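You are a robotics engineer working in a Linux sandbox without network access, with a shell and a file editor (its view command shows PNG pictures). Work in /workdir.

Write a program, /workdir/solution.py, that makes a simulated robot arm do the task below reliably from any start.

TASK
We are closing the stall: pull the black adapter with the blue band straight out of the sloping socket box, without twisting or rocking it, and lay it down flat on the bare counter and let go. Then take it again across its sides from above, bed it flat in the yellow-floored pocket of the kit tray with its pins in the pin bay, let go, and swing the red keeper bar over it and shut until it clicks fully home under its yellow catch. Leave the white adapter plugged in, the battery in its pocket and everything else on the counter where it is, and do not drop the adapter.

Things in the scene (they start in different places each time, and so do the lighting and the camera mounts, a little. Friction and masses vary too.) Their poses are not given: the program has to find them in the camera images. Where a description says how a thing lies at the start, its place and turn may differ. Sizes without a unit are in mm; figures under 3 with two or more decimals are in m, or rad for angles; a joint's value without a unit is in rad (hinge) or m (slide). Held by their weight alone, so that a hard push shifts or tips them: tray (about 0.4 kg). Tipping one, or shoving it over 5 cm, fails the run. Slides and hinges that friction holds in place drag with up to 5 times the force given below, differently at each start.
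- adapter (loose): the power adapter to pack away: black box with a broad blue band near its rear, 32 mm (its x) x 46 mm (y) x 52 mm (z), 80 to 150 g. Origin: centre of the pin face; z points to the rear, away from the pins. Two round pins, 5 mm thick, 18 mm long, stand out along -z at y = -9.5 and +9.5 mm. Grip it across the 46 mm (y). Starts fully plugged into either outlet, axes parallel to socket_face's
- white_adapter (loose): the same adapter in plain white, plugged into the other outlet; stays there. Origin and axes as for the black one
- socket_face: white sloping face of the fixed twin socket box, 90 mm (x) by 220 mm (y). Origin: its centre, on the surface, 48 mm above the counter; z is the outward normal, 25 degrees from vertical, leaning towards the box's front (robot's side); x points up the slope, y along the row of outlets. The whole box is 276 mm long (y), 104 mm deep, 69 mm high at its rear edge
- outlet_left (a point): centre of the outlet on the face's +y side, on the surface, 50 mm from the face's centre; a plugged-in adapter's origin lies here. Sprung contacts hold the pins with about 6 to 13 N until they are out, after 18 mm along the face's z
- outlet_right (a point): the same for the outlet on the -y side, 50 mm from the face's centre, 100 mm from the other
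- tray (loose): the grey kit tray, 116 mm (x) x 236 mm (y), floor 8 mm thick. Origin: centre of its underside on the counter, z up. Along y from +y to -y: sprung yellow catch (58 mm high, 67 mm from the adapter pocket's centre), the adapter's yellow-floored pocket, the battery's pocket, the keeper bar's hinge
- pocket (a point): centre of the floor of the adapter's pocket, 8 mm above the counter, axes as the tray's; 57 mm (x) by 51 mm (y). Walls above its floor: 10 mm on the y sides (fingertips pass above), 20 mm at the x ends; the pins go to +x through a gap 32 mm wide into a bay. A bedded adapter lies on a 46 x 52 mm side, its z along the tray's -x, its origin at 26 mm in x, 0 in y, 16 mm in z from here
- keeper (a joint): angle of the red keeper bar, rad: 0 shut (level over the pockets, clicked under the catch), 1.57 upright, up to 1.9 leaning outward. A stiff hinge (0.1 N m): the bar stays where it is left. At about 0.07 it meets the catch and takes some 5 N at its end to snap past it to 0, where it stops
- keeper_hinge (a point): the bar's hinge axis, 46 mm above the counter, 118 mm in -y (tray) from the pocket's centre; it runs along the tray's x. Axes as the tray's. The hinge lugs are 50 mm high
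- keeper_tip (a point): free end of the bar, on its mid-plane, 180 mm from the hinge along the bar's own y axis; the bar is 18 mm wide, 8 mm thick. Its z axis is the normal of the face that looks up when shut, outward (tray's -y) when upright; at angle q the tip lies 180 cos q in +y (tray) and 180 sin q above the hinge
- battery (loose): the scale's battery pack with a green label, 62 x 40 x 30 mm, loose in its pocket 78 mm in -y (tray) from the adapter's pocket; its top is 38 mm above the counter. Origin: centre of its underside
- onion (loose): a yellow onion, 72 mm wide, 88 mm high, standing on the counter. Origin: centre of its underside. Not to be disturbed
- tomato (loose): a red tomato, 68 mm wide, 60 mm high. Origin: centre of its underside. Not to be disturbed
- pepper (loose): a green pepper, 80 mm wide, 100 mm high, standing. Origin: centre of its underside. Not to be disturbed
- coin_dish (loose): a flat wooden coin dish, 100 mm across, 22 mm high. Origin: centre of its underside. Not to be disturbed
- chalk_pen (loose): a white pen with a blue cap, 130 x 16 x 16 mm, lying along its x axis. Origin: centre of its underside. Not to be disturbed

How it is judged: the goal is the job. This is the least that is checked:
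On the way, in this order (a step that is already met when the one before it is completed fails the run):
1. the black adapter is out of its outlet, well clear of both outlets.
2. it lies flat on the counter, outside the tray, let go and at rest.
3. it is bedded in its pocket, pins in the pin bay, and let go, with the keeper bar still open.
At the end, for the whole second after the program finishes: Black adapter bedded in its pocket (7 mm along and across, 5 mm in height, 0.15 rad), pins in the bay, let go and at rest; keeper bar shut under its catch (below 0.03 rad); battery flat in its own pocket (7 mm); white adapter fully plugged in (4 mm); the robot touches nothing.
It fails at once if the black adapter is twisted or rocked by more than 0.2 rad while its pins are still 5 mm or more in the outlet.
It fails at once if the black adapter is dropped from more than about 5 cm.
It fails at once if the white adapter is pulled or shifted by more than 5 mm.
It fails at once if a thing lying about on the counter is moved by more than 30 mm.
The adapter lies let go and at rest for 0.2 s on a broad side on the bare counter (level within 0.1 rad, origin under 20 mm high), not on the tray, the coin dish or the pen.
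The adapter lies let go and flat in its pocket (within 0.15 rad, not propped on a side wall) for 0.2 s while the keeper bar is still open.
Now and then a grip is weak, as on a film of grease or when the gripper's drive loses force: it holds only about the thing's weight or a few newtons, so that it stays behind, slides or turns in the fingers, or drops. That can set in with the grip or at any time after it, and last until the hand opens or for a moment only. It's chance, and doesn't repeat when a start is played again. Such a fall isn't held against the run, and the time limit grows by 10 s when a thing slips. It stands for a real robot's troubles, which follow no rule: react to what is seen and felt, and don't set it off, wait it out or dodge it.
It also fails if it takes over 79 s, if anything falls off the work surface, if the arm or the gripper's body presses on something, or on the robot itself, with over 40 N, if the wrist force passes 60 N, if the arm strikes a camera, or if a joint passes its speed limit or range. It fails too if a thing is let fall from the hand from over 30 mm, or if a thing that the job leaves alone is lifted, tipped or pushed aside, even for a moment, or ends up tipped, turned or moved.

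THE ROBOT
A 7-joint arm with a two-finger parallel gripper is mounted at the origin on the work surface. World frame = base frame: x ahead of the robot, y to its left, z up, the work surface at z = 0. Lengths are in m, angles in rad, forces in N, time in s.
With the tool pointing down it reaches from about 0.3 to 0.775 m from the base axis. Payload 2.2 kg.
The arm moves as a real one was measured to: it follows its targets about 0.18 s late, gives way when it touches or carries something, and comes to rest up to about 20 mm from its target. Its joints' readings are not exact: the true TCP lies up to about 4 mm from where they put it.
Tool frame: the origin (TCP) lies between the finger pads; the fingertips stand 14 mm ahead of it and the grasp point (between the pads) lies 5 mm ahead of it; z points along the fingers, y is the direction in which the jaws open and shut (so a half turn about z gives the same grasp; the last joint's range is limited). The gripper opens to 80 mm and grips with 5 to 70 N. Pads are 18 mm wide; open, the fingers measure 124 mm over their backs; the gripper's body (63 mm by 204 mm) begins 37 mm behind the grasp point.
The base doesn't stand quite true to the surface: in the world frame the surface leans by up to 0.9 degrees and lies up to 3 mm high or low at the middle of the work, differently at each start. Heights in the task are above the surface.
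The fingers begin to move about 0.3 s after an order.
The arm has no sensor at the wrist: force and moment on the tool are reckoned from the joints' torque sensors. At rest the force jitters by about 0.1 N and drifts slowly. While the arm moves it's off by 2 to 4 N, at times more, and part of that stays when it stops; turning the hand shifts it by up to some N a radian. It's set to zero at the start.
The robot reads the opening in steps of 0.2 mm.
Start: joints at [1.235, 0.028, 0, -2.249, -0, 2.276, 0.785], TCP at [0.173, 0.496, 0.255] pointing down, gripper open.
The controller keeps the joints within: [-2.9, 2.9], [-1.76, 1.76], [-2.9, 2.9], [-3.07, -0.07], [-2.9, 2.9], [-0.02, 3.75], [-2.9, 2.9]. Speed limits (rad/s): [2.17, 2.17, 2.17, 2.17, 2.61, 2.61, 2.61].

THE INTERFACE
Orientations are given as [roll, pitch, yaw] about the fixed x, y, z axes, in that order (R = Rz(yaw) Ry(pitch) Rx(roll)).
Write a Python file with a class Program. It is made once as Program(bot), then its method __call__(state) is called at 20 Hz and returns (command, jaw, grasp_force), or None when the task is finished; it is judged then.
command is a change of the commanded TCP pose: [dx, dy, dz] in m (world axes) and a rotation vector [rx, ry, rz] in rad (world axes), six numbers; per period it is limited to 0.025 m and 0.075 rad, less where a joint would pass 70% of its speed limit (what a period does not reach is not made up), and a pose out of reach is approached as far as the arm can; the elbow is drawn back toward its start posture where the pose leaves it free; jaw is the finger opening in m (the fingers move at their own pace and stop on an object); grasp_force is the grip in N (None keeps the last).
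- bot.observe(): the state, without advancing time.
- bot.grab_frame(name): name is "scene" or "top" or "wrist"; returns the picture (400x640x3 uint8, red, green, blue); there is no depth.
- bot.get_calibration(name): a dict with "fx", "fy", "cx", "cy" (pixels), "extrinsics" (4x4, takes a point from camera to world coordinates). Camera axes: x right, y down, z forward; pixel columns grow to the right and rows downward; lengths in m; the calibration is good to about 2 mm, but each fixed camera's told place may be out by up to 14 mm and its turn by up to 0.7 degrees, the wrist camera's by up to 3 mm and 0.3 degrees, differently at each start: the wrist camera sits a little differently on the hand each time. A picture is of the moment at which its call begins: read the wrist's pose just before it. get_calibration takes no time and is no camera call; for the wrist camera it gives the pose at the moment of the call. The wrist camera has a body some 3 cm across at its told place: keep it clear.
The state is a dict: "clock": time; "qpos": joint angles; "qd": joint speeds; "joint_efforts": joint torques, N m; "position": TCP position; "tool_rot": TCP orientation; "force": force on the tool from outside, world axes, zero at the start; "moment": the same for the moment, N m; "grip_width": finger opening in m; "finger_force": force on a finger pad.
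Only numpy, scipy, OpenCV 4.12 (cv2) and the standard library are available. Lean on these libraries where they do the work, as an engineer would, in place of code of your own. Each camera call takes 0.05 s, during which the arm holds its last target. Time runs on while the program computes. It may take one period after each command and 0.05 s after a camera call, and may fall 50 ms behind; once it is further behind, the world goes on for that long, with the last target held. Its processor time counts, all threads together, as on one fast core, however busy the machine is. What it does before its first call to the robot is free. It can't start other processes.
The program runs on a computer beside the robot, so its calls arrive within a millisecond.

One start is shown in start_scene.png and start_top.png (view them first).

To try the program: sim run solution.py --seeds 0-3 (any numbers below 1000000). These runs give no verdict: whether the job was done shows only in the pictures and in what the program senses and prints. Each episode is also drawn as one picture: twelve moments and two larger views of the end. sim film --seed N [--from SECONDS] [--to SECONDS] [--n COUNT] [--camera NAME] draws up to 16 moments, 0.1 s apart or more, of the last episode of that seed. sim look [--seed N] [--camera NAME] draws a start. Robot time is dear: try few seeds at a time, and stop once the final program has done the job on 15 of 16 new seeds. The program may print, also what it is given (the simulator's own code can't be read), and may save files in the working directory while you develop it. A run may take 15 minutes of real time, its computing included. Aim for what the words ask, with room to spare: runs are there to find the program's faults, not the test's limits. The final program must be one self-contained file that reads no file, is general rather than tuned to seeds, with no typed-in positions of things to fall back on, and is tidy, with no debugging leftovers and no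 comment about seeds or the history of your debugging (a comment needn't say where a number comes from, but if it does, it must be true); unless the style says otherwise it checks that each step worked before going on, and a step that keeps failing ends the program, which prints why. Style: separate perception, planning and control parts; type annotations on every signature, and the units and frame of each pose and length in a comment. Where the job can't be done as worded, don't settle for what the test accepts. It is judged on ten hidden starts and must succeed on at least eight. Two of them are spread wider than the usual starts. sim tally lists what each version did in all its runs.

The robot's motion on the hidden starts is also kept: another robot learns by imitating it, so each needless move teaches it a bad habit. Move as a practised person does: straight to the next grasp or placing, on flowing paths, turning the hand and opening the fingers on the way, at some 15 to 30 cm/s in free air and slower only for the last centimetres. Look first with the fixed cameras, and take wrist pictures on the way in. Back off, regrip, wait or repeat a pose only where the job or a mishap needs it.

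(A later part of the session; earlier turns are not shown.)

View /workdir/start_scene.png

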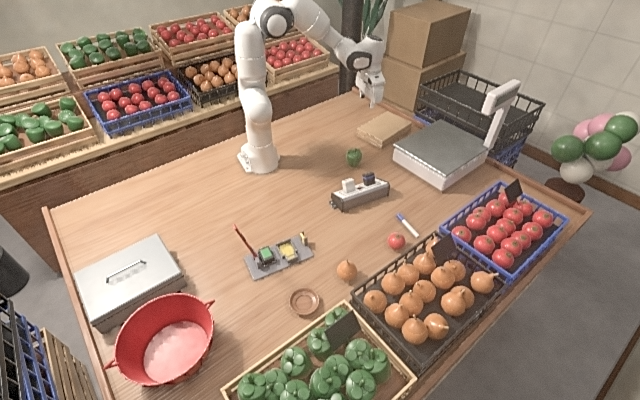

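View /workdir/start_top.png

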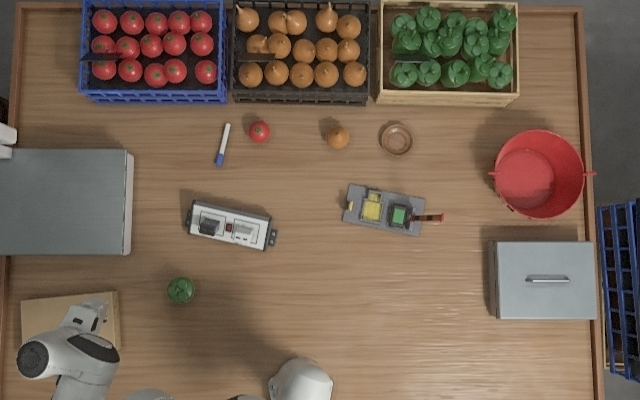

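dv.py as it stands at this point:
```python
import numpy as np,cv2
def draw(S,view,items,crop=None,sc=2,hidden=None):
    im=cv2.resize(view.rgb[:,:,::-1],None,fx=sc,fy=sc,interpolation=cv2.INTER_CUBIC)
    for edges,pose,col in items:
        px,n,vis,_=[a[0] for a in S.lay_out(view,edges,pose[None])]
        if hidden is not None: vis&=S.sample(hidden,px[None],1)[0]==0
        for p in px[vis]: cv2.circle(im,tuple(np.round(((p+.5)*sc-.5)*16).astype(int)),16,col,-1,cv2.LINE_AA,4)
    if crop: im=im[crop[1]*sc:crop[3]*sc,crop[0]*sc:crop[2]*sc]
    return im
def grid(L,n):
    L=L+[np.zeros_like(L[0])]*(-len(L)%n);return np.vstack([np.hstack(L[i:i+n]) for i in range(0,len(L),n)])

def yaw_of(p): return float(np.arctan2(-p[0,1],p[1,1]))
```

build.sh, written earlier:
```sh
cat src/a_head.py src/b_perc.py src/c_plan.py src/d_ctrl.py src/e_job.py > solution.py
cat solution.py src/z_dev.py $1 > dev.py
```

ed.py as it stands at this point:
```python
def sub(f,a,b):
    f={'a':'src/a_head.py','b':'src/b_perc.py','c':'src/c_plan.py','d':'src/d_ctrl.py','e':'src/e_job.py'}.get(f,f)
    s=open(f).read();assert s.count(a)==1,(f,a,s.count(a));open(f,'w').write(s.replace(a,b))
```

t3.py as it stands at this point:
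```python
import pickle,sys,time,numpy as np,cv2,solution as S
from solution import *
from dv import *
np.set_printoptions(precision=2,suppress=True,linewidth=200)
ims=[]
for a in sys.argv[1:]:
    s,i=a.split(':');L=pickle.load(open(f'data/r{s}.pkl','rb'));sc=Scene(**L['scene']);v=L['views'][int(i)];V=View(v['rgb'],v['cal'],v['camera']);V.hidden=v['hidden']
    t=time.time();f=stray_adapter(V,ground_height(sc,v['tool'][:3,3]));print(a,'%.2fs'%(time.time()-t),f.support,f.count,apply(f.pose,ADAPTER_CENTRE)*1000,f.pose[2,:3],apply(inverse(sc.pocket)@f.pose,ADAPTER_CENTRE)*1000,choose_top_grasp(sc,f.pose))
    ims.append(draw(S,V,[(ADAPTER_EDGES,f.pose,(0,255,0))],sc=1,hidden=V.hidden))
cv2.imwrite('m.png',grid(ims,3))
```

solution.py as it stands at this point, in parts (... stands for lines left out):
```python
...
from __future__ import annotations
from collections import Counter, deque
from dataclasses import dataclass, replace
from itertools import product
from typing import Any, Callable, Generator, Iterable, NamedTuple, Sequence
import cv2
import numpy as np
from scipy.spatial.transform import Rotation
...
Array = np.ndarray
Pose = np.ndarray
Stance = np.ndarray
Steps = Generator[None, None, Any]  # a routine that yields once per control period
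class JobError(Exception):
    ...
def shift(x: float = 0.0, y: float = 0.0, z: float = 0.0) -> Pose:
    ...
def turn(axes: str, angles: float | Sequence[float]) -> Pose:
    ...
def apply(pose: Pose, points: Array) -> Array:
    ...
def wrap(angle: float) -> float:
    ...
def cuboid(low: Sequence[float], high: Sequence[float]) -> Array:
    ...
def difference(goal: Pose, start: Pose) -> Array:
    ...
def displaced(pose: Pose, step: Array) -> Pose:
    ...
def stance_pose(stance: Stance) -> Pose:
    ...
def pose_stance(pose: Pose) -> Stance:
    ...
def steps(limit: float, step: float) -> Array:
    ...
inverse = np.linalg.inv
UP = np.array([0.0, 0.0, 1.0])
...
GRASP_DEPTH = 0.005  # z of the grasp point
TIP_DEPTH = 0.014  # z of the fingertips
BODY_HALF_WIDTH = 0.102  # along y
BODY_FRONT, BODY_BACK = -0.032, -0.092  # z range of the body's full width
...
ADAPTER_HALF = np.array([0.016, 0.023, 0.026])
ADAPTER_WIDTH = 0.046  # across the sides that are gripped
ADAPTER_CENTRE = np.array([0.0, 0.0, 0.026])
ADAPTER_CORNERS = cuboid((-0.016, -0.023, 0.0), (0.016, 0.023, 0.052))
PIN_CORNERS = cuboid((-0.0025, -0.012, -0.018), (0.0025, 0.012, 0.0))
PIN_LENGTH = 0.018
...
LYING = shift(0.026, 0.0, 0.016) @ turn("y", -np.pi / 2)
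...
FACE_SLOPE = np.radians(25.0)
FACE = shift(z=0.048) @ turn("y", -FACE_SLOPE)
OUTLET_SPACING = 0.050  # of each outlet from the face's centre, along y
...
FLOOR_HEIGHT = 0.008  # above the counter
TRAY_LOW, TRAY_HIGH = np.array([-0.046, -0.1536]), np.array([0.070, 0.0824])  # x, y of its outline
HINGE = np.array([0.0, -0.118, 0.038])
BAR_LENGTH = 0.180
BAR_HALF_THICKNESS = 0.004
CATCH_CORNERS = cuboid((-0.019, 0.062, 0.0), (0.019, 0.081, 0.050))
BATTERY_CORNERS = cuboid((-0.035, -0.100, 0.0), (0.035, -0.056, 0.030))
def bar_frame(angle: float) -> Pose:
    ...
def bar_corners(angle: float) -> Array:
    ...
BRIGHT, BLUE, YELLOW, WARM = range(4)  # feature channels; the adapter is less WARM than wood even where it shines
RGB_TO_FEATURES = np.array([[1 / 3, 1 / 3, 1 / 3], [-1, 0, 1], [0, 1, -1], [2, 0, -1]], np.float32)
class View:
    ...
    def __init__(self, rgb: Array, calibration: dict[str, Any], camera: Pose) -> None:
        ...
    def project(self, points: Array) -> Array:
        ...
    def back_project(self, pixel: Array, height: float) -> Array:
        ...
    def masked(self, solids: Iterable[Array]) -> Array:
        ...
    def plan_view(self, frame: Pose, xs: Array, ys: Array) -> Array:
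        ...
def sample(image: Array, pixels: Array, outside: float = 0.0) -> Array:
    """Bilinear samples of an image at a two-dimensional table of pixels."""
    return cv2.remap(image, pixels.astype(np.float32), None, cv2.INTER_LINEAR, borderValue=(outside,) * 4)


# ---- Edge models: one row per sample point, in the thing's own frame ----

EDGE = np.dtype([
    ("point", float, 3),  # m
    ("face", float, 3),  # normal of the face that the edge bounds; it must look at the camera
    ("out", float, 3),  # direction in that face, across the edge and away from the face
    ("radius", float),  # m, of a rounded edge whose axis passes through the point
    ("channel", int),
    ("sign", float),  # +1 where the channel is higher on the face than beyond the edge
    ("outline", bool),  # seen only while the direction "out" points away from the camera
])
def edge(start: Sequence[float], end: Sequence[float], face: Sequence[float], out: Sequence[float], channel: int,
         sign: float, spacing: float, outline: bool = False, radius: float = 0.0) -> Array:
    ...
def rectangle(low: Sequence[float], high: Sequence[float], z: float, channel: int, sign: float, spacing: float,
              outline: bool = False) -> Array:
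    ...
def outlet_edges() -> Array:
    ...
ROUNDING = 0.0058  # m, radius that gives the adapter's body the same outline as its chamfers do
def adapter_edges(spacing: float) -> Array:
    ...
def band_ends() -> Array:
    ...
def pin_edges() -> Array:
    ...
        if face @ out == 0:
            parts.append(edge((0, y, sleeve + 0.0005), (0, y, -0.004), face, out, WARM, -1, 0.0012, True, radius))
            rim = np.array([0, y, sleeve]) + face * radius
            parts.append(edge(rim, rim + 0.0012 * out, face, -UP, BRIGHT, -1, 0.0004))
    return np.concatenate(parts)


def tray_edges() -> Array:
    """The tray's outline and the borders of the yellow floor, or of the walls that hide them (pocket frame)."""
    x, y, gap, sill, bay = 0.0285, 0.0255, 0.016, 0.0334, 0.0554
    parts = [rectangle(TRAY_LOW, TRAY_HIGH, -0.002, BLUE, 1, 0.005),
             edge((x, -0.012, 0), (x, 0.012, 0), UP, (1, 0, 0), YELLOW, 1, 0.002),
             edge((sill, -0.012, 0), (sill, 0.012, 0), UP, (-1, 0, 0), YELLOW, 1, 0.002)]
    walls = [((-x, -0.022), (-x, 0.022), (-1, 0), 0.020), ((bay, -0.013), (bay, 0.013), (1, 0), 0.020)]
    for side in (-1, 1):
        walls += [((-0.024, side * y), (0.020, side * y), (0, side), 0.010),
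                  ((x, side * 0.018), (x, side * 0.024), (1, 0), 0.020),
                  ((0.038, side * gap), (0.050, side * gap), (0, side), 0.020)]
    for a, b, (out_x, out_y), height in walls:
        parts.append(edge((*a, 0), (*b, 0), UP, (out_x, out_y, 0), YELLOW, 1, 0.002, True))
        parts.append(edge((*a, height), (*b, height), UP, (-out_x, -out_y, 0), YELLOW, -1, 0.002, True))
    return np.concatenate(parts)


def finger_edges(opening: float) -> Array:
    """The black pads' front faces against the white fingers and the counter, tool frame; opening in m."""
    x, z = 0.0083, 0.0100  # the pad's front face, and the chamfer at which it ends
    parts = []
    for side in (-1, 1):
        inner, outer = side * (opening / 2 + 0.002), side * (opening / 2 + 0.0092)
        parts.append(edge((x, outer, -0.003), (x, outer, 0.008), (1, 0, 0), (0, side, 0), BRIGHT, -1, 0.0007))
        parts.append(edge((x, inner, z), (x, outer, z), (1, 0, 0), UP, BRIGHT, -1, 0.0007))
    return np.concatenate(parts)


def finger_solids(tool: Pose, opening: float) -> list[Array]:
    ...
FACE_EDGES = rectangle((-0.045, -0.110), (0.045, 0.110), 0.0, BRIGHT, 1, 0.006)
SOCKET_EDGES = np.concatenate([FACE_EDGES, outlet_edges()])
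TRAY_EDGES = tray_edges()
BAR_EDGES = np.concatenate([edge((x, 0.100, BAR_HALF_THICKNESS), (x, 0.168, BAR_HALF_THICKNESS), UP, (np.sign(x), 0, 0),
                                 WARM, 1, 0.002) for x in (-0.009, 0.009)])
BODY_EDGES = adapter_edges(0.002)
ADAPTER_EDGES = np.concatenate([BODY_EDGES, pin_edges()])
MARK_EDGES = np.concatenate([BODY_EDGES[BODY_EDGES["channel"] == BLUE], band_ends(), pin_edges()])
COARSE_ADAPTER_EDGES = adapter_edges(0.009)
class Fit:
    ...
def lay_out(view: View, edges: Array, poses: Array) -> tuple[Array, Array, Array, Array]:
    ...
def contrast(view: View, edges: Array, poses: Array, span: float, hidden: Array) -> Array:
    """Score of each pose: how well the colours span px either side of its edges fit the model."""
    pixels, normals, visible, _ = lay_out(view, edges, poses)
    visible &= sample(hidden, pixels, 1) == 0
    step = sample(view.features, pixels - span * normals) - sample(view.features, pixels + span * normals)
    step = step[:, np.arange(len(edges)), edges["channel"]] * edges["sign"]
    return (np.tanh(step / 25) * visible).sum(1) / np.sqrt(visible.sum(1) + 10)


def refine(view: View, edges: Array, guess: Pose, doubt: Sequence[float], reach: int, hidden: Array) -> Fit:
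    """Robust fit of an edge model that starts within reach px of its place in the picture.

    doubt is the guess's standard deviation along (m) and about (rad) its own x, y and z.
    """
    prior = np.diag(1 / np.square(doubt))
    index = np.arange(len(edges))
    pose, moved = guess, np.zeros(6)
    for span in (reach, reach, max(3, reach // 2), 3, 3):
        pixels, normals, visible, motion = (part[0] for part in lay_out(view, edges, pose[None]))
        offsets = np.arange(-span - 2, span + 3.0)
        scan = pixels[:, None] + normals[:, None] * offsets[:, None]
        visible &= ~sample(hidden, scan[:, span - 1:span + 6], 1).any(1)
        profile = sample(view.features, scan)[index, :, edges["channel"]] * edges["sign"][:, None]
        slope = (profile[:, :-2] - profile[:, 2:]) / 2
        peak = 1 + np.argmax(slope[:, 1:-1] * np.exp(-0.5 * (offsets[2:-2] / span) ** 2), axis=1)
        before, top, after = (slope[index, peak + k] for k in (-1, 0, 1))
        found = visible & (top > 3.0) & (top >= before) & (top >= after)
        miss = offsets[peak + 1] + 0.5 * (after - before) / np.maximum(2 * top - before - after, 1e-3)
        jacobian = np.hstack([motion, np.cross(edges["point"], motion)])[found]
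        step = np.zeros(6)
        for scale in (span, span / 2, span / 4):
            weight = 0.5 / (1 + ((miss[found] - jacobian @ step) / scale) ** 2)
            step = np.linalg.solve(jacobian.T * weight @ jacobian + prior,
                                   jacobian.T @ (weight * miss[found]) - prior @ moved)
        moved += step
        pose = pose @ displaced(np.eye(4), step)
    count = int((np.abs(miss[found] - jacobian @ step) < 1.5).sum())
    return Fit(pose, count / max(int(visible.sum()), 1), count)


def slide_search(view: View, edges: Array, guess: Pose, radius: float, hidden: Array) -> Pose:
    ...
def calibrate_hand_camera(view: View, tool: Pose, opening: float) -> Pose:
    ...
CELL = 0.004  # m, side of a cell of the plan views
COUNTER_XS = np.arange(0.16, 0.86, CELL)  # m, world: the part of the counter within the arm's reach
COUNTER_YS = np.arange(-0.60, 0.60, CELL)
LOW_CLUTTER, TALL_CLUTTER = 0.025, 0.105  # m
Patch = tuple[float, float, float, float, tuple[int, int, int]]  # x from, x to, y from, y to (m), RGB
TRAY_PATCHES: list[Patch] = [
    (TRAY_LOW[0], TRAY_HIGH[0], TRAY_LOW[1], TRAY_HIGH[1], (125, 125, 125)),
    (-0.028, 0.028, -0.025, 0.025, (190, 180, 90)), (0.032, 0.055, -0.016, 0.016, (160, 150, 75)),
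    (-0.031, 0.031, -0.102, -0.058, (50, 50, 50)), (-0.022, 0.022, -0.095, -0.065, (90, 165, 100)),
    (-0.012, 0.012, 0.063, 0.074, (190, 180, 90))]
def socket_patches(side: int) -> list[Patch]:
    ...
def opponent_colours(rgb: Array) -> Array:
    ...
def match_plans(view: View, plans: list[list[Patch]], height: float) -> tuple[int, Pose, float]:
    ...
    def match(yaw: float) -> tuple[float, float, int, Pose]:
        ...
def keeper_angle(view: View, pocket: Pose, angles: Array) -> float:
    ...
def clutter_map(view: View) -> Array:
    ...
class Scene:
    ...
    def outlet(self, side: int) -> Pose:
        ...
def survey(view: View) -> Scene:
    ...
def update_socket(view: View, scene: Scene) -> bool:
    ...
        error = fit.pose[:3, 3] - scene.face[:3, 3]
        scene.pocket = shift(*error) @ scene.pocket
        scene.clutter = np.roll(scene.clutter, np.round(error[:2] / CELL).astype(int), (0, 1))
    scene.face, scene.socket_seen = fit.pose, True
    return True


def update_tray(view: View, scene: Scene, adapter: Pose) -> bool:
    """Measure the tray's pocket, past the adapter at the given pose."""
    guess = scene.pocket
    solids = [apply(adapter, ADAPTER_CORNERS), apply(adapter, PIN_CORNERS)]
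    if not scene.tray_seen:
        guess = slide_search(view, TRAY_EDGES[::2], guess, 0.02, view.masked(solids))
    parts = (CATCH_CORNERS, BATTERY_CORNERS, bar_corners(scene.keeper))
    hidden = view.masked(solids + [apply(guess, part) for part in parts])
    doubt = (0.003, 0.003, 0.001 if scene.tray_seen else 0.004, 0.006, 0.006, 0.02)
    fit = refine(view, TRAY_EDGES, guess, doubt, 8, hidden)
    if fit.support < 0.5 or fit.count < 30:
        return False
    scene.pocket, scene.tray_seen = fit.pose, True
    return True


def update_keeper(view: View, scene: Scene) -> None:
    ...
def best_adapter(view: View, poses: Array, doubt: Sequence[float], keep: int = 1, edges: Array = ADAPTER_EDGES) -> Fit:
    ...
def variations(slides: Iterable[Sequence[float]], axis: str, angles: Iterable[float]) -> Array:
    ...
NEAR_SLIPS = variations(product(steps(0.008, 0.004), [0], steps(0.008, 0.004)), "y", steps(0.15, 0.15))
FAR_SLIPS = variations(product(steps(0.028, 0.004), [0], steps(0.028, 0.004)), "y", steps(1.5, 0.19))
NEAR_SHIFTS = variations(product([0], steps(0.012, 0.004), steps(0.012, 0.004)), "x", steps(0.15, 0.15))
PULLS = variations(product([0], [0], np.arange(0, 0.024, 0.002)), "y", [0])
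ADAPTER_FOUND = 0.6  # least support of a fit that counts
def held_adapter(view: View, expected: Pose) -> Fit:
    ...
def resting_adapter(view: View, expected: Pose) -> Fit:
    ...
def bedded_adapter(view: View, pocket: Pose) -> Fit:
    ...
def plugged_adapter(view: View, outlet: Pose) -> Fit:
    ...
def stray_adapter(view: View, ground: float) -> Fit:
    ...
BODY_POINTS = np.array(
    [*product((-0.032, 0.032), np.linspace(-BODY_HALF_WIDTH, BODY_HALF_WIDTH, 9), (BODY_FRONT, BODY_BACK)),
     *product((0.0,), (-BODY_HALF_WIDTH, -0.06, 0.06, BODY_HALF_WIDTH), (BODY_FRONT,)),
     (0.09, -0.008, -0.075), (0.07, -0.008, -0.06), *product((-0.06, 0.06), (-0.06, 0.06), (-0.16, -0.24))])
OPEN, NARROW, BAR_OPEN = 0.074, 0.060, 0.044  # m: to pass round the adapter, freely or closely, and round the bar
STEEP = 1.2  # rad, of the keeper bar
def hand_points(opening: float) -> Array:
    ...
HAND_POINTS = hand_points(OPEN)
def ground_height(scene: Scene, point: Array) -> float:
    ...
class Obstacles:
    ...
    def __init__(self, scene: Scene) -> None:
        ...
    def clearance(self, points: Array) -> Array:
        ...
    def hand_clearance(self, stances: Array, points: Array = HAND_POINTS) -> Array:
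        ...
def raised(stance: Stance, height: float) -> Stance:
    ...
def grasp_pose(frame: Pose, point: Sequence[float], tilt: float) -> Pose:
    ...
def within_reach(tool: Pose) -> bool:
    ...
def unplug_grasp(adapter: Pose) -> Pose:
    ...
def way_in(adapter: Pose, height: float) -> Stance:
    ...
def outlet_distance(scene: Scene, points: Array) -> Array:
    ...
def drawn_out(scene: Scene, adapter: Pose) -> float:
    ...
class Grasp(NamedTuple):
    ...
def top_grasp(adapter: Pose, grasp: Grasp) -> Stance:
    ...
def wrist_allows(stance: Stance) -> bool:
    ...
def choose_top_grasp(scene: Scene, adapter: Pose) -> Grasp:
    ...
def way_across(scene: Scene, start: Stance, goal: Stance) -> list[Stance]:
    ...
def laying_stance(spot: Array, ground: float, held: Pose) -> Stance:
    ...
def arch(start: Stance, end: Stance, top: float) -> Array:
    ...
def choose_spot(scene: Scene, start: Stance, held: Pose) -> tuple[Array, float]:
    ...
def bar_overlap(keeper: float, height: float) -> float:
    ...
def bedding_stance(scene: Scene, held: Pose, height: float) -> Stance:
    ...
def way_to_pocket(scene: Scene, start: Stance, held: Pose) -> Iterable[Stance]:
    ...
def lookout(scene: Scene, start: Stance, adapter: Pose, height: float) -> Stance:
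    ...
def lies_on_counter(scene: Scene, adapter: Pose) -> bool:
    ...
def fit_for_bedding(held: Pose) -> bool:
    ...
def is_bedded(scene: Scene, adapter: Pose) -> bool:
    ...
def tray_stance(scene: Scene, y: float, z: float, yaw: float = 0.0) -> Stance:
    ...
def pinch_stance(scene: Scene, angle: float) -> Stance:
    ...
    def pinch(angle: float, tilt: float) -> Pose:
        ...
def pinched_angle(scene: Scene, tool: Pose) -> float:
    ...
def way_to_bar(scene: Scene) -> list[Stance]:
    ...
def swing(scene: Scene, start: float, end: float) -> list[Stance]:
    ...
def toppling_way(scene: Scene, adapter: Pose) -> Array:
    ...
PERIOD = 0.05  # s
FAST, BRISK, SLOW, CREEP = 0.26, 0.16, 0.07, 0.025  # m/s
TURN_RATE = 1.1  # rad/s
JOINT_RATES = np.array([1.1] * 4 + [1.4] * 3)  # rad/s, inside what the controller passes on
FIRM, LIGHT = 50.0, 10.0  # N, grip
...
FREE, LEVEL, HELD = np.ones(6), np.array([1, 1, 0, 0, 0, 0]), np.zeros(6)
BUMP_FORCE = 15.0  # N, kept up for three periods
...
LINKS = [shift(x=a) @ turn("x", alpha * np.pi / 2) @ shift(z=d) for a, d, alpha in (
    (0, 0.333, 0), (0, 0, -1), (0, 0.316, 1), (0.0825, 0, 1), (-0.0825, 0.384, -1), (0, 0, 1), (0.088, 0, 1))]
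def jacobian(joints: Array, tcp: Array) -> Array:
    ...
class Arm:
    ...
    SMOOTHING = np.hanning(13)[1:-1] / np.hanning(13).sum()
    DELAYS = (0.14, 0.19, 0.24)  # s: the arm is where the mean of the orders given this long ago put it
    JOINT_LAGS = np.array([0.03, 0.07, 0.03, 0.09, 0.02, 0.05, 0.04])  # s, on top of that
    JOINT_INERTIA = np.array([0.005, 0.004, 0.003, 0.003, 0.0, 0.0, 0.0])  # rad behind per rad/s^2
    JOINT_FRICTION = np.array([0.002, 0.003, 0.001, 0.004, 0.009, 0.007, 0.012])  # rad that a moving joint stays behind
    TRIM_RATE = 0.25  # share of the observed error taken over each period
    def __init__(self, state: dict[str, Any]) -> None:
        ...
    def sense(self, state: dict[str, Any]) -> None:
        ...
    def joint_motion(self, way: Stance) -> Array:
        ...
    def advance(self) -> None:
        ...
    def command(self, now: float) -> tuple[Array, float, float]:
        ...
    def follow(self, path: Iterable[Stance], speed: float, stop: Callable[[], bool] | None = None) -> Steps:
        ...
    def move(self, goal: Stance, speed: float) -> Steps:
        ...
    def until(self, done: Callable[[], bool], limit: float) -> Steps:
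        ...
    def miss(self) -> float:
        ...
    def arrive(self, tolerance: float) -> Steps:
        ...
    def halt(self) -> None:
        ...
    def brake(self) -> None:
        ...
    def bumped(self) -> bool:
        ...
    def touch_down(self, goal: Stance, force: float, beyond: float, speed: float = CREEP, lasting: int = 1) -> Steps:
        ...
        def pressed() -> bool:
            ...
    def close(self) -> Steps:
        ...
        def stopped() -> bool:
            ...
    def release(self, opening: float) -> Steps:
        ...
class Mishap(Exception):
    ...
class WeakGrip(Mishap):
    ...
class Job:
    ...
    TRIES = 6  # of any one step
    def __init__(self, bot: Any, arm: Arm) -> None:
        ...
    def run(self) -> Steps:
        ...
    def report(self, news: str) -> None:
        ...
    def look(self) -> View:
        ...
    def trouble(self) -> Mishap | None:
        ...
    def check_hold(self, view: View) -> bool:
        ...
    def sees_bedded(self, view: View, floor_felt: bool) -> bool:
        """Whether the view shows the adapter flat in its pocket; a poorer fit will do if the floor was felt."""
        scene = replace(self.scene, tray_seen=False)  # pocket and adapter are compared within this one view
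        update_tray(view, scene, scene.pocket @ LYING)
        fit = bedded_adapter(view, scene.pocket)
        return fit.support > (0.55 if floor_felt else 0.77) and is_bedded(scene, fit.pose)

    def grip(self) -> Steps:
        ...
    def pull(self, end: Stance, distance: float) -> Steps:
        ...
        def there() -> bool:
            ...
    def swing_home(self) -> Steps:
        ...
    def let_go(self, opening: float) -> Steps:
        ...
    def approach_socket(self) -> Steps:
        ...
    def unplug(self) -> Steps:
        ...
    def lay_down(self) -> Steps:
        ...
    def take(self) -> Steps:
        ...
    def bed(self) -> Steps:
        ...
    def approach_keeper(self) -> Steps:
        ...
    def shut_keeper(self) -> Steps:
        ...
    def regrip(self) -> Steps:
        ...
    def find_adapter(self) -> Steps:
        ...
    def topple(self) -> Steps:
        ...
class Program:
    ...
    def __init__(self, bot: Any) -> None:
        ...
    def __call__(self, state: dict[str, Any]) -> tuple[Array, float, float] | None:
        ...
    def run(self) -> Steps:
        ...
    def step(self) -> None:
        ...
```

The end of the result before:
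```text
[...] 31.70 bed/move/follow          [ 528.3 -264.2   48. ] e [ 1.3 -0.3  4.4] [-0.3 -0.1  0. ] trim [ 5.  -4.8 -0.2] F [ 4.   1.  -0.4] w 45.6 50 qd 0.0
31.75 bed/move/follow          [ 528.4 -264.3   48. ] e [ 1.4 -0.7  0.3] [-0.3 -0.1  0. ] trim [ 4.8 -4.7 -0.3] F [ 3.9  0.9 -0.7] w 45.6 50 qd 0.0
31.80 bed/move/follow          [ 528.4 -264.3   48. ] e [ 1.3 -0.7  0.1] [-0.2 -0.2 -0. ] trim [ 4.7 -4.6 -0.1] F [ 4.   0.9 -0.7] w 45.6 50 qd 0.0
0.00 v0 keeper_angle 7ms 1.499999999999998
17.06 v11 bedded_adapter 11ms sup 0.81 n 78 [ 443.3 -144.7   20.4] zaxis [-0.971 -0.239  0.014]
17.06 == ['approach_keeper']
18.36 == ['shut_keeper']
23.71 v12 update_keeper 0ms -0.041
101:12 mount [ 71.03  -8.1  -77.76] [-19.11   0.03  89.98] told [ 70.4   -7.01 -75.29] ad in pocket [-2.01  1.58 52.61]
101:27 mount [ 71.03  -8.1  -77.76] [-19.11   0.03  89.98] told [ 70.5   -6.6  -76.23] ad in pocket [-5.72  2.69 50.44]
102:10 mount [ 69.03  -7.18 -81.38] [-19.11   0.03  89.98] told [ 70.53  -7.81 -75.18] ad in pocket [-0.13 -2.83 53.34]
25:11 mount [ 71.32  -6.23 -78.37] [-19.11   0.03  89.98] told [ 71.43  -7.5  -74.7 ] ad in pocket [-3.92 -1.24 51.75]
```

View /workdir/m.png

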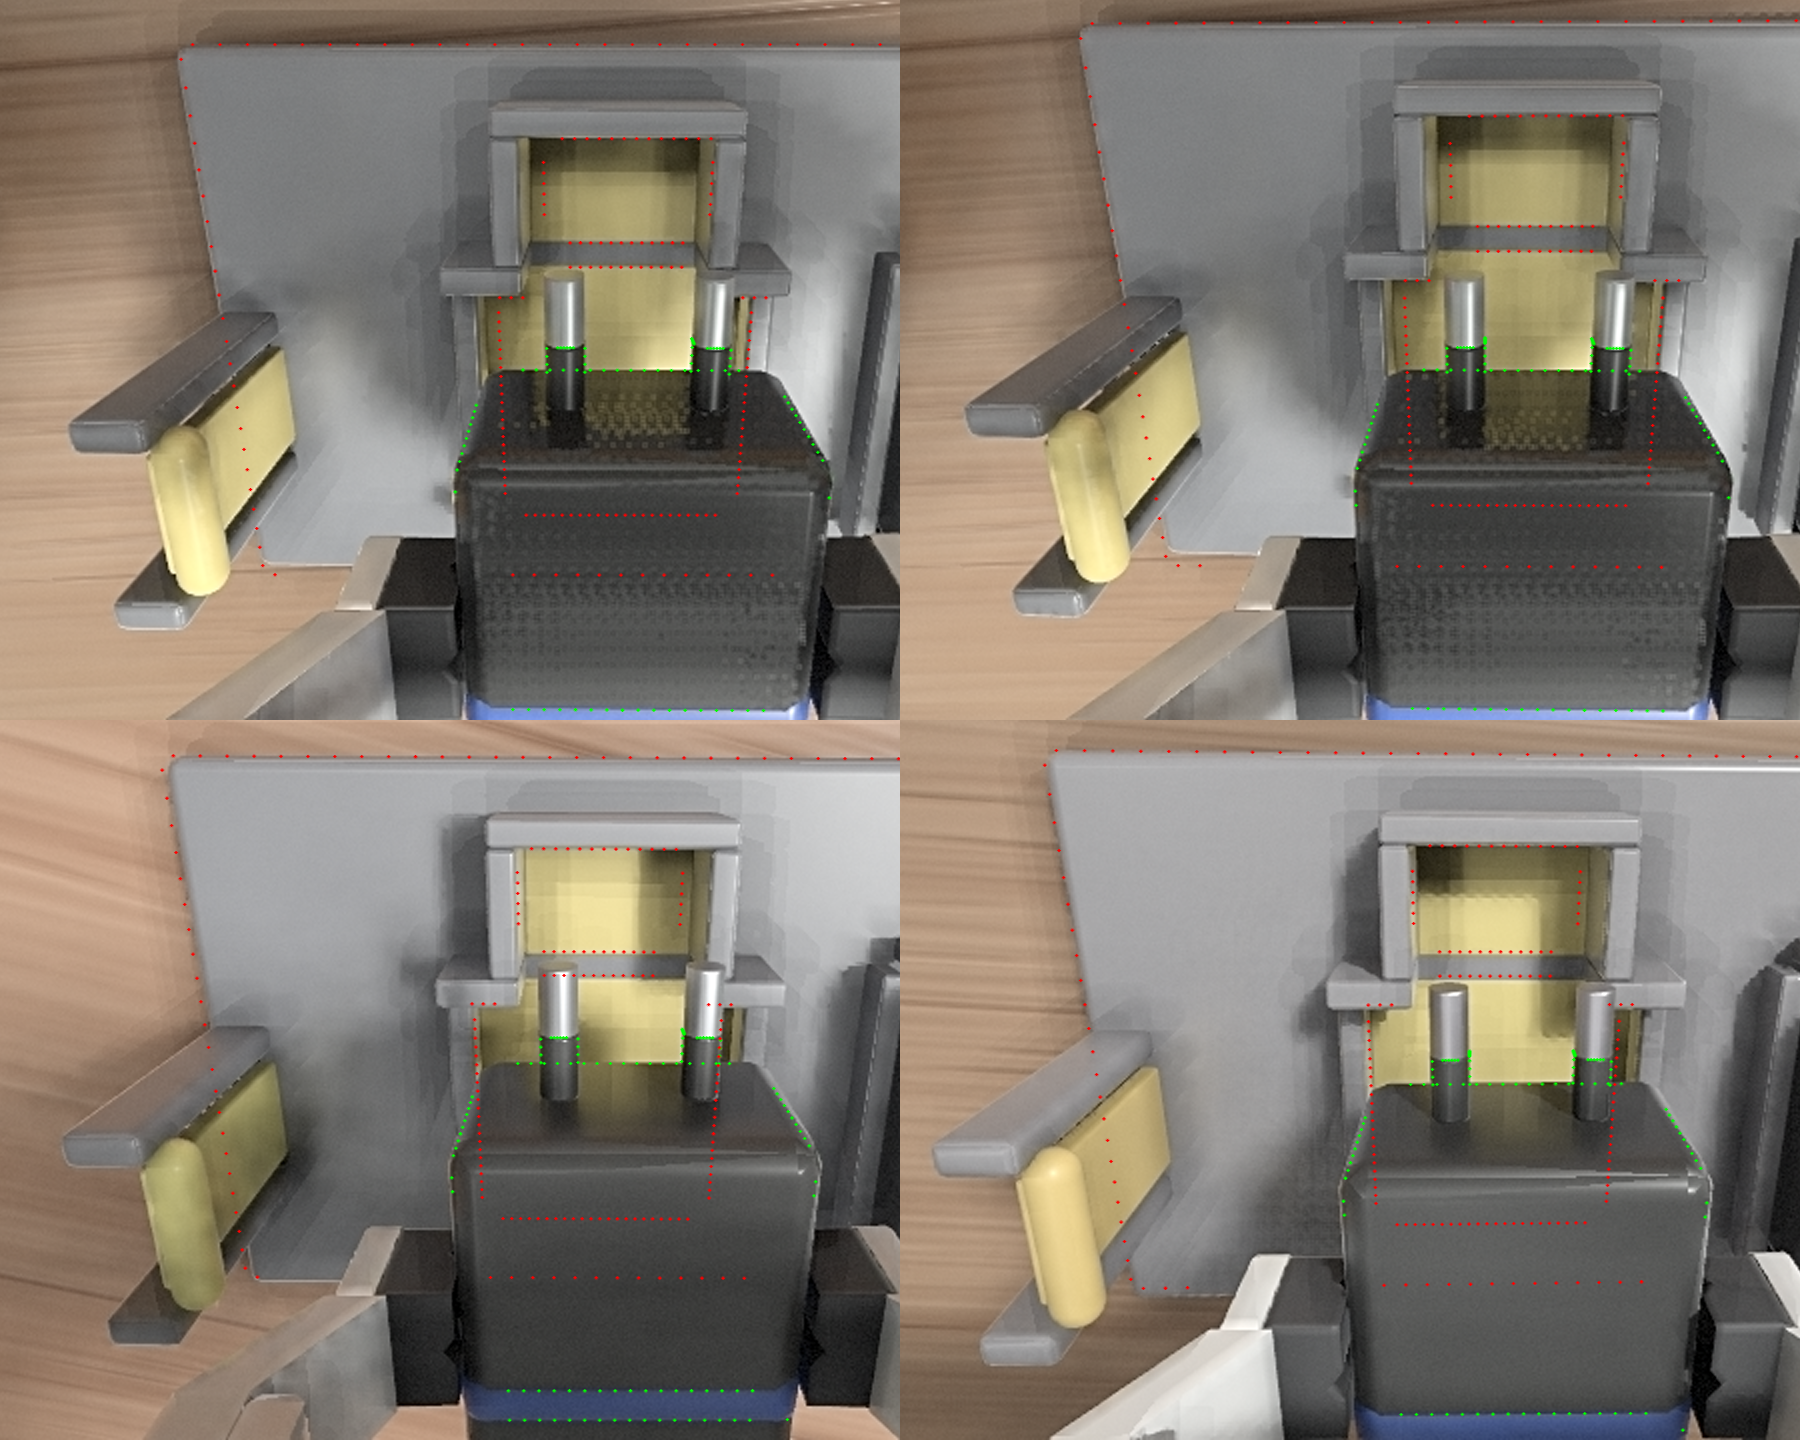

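```bash
cd /workdir; python3 - <<'E'
from ed import sub
s=open('src/b_perc.py').read();a=s.index('def tray_edges');b=s.index('def finger_edges')
s=s[:a]+'''def tray_edges() -> Array:
    """The tray's outline, the grey sill across the yellow floor, and the tops of the pocket's walls (pocket frame)."""
    x, y, gap, bay, wall = 0.0285, 0.0255, 0.016, 0.0554, 0.004
    parts = [rectangle(TRAY_LOW, TRAY_HIGH, -0.002, BLUE, 1, 0.005),
             edge((x, -0.012, 0), (x, 0.012, 0), UP, (1, 0, 0), YELLOW, 1, 0.002),
             edge((0.0334, -0.012, 0), (0.0334, 0.012, 0), UP, (-1, 0, 0), YELLOW, 1, 0.002),
             edge((bay, -0.013, 0.020), (bay, 0.013, 0.020), UP, (-1, 0, 0), YELLOW, -1, 0.002),
             edge((-x, -0.022, 0.020), (-x, 0.022, 0.020), UP, (1, 0, 0), BRIGHT, 0, 0.003)]
    tops = [  # x from, x to, y, z, and +1 on a wall's outer side or -1 on its inner one
        (-0.024, 0.022, y, 0.010, -1), (-0.024, 0.022, y + wall, 0.010, 1),
        (0.034, 0.054, gap, 0.020, -1), (0.034, 0.058, gap + wall, 0.020, 1),
        (x + 0.001, x + 0.003, y + wall, 0.020, 1)]
    for side, (start, end, across, z, out) in product((-1, 1), tops):
        parts.append(edge((start, side * across, z), (end, side * across, z), UP, (0, side * out, 0), BRIGHT, 0, 0.002))
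    for side in (-1, 1):
        parts.append(edge((x, side * 0.018, 0.020), (x, side * 0.028, 0.020), UP, (-1, 0, 0), BRIGHT, 0, 0.002))
    return np.concatenate(parts)


'''+s[b:]
open('src/b_perc.py','w').write(s)
sub('b',"# +1 where the channel is higher on the face than beyond the edge","# +1 where the channel is higher on the face than beyond the edge, -1 lower, 0 either")
sub('b','''    step = step[:, np.arange(len(edges)), edges["channel"]] * edges["sign"]
''','''    step = step[:, np.arange(len(edges)), edges["channel"]] * edges["sign"]
''')
sub('b','''        profile = sample(view.features, scan)[index, :, edges["channel"]] * edges["sign"][:, None]
        slope = (profile[:, :-2] - profile[:, 2:]) / 2
''','''        profile = sample(view.features, scan)[index, :, edges["channel"]]
        slope = (profile[:, :-2] - profile[:, 2:]) / 2
        slope *= np.where(edges["sign"][:, None] == 0, np.sign(slope), edges["sign"][:, None])
''')
E
cp solution.py old.py; sh build.sh; cat > t9.py <<'E'
import pickle,sys,time,numpy as np,cv2,solution as S,old as O
from solution import *
from dv import *
np.set_printoptions(precision=1,suppress=True,linewidth=220)
ims=[]
for s in sys.argv[1:]:
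  L=pickle.load(open(f'data/r{s}.pkl','rb'));q=float(L['ev'][0].split()[-1])
  idx=[int(e.split()[1][1:]) for e in L['ev'] if 'update_tray' in e][:3];out=[]
  P0=[f for f in L['fits'] if f[0]==idx[0] and f[1]=='T'][-1][2];sc=Scene(**L['scene']);sc.keeper=q;sc.tray_seen=False;sc.pocket=shift(.004,-.005,.002)@P0
  for i in idx:
    v=L['views'][i];V=View(v['rgb'],v['cal'],v['camera']);V.hidden=v['hidden']
    A=v['tool']@v['held'];P=[f for f in L['fits'] if f[0]==i and f[1]=='T'][-1][2]
    R=[];_r=S.refine
    def rr(*a):R.append(_r(*a));return R[-1]
    S.refine=rr;t=time.time();ok=update_tray(V,sc,A);t=time.time()-t;S.refine=_r;f=[r for r in R if r.pose is sc.pocket] or [max(R,key=lambda r:r.count)]
    out.append('%s %.2f/%d %s %dms'%('' if ok else 'FAIL',f[0].support,f[0].count,(inverse(P0)@sc.pocket)[:3,3]*1000,t*1000))
  print(s,' | '.join(out),' old last',(inverse(P0)@P)[:3,3]*1000)
  c=V.project(apply(sc.pocket,[.035,0,.015])).astype(int)
  ims.append(draw(S,V,[(TRAY_EDGES,sc.pocket,(0,0,255))],crop=(c[0]-105,c[1]-90,c[0]+105,c[1]+70),sc=3));cv2.putText(ims[-1],s,(5,20),0,.7,(255,255,255),2)
cv2.imwrite('m.png',grid(ims,3))
E
python3 t9.py 101 102 25 24 23 22 21 20 9 8 7 6
```

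View /workdir/m.png

```text
101  0.77/144 [0.  1.4 2.2] 15ms |  0.71/112 [0.5 1.5 1.9] 5ms |  0.57/80 [0.8 2.  2.2] 5ms  old last [ 0.7 -0.8  1.3]
102  0.64/107 [0.  0.3 2. ] 12ms |  0.68/107 [0.9 0.8 2.9] 5ms |  0.71/89 [1.1 0.8 2.2] 4ms  old last [ 1.   3.  -0.5]
25  0.78/94 [ 0.2 -0.1  3.2] 16ms |  0.76/115 [ 0.5 -0.1  3. ] 5ms |  0.80/118 [0.8 0.1 2.9] 3ms  old last [ 0.8  1.8 -0.4]
24  0.80/150 [-0.   0.2  1.1] 8ms |  0.71/117 [0.4 0.6 1.6] 4ms |  0.78/98 [0.6 1.5 2.5] 3ms  old last [0.6 1.4 0.2]
23 FAIL 0.40/76 [ 4. -5.  2.] 9ms |  0.72/132 [0.8 0.6 3. ] 9ms |  0.70/86 [1.  0.2 0.9] 4ms  old last [ 0.9 -0.1 -0.1]
22  0.51/113 [ 0.6 -2.5 -6.1] 14ms | FAIL 0.31/56 [ 0.6 -2.5 -6.1] 7ms |  0.57/82 [ 0.1 -0.3 -6.7] 7ms  old last [ 0.2  1.7 -0. ]
21  0.70/130 [ 0.  -0.   0.5] 9ms |  0.74/148 [0.1 0.5 0.8] 3ms |  0.61/91 [0.4 1.4 1.1] 3ms  old last [ 0.4 -0.   1.9]
20  0.61/90 [-0.2  0.7 -5.5] 9ms |  0.61/94 [ 0.9 -0.  -1.6] 3ms |  0.72/88 [ 1.5 -0.1 -0.2] 3ms  old last [ 1.5  2.3 -1.9]
9  0.62/121 [0.2 1.1 3.5] 8ms |  0.54/93 [0.3 1.5 4. ] 3ms |  0.52/64 [0.3 2.1 3.6] 3ms  old last [-0.2  1.2 -0.3]
8  0.67/125 [0.  0.1 0.2] 9ms |  0.71/122 [ 0.   0.6 -0.2] 3ms |  0.81/113 [0.2 1.4 0.1] 3ms  old last [ 0.2  1.7 -0.2]
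7  0.68/115 [0.2 1.1 2.8] 9ms |  0.70/107 [1.2 1.1 2.4] 4ms |  0.70/85 [1.7 1.2 2. ] 3ms  old last [ 1.7  1.1 -0.2]
6  0.70/124 [ 0.  -0.2  1.7] 9ms |  0.67/102 [0.4 0.5 2. ] 4ms |  0.61/75 [0.4 0.7 2.6] 4ms  old last [ 0.3  1.6 -0.2]
```

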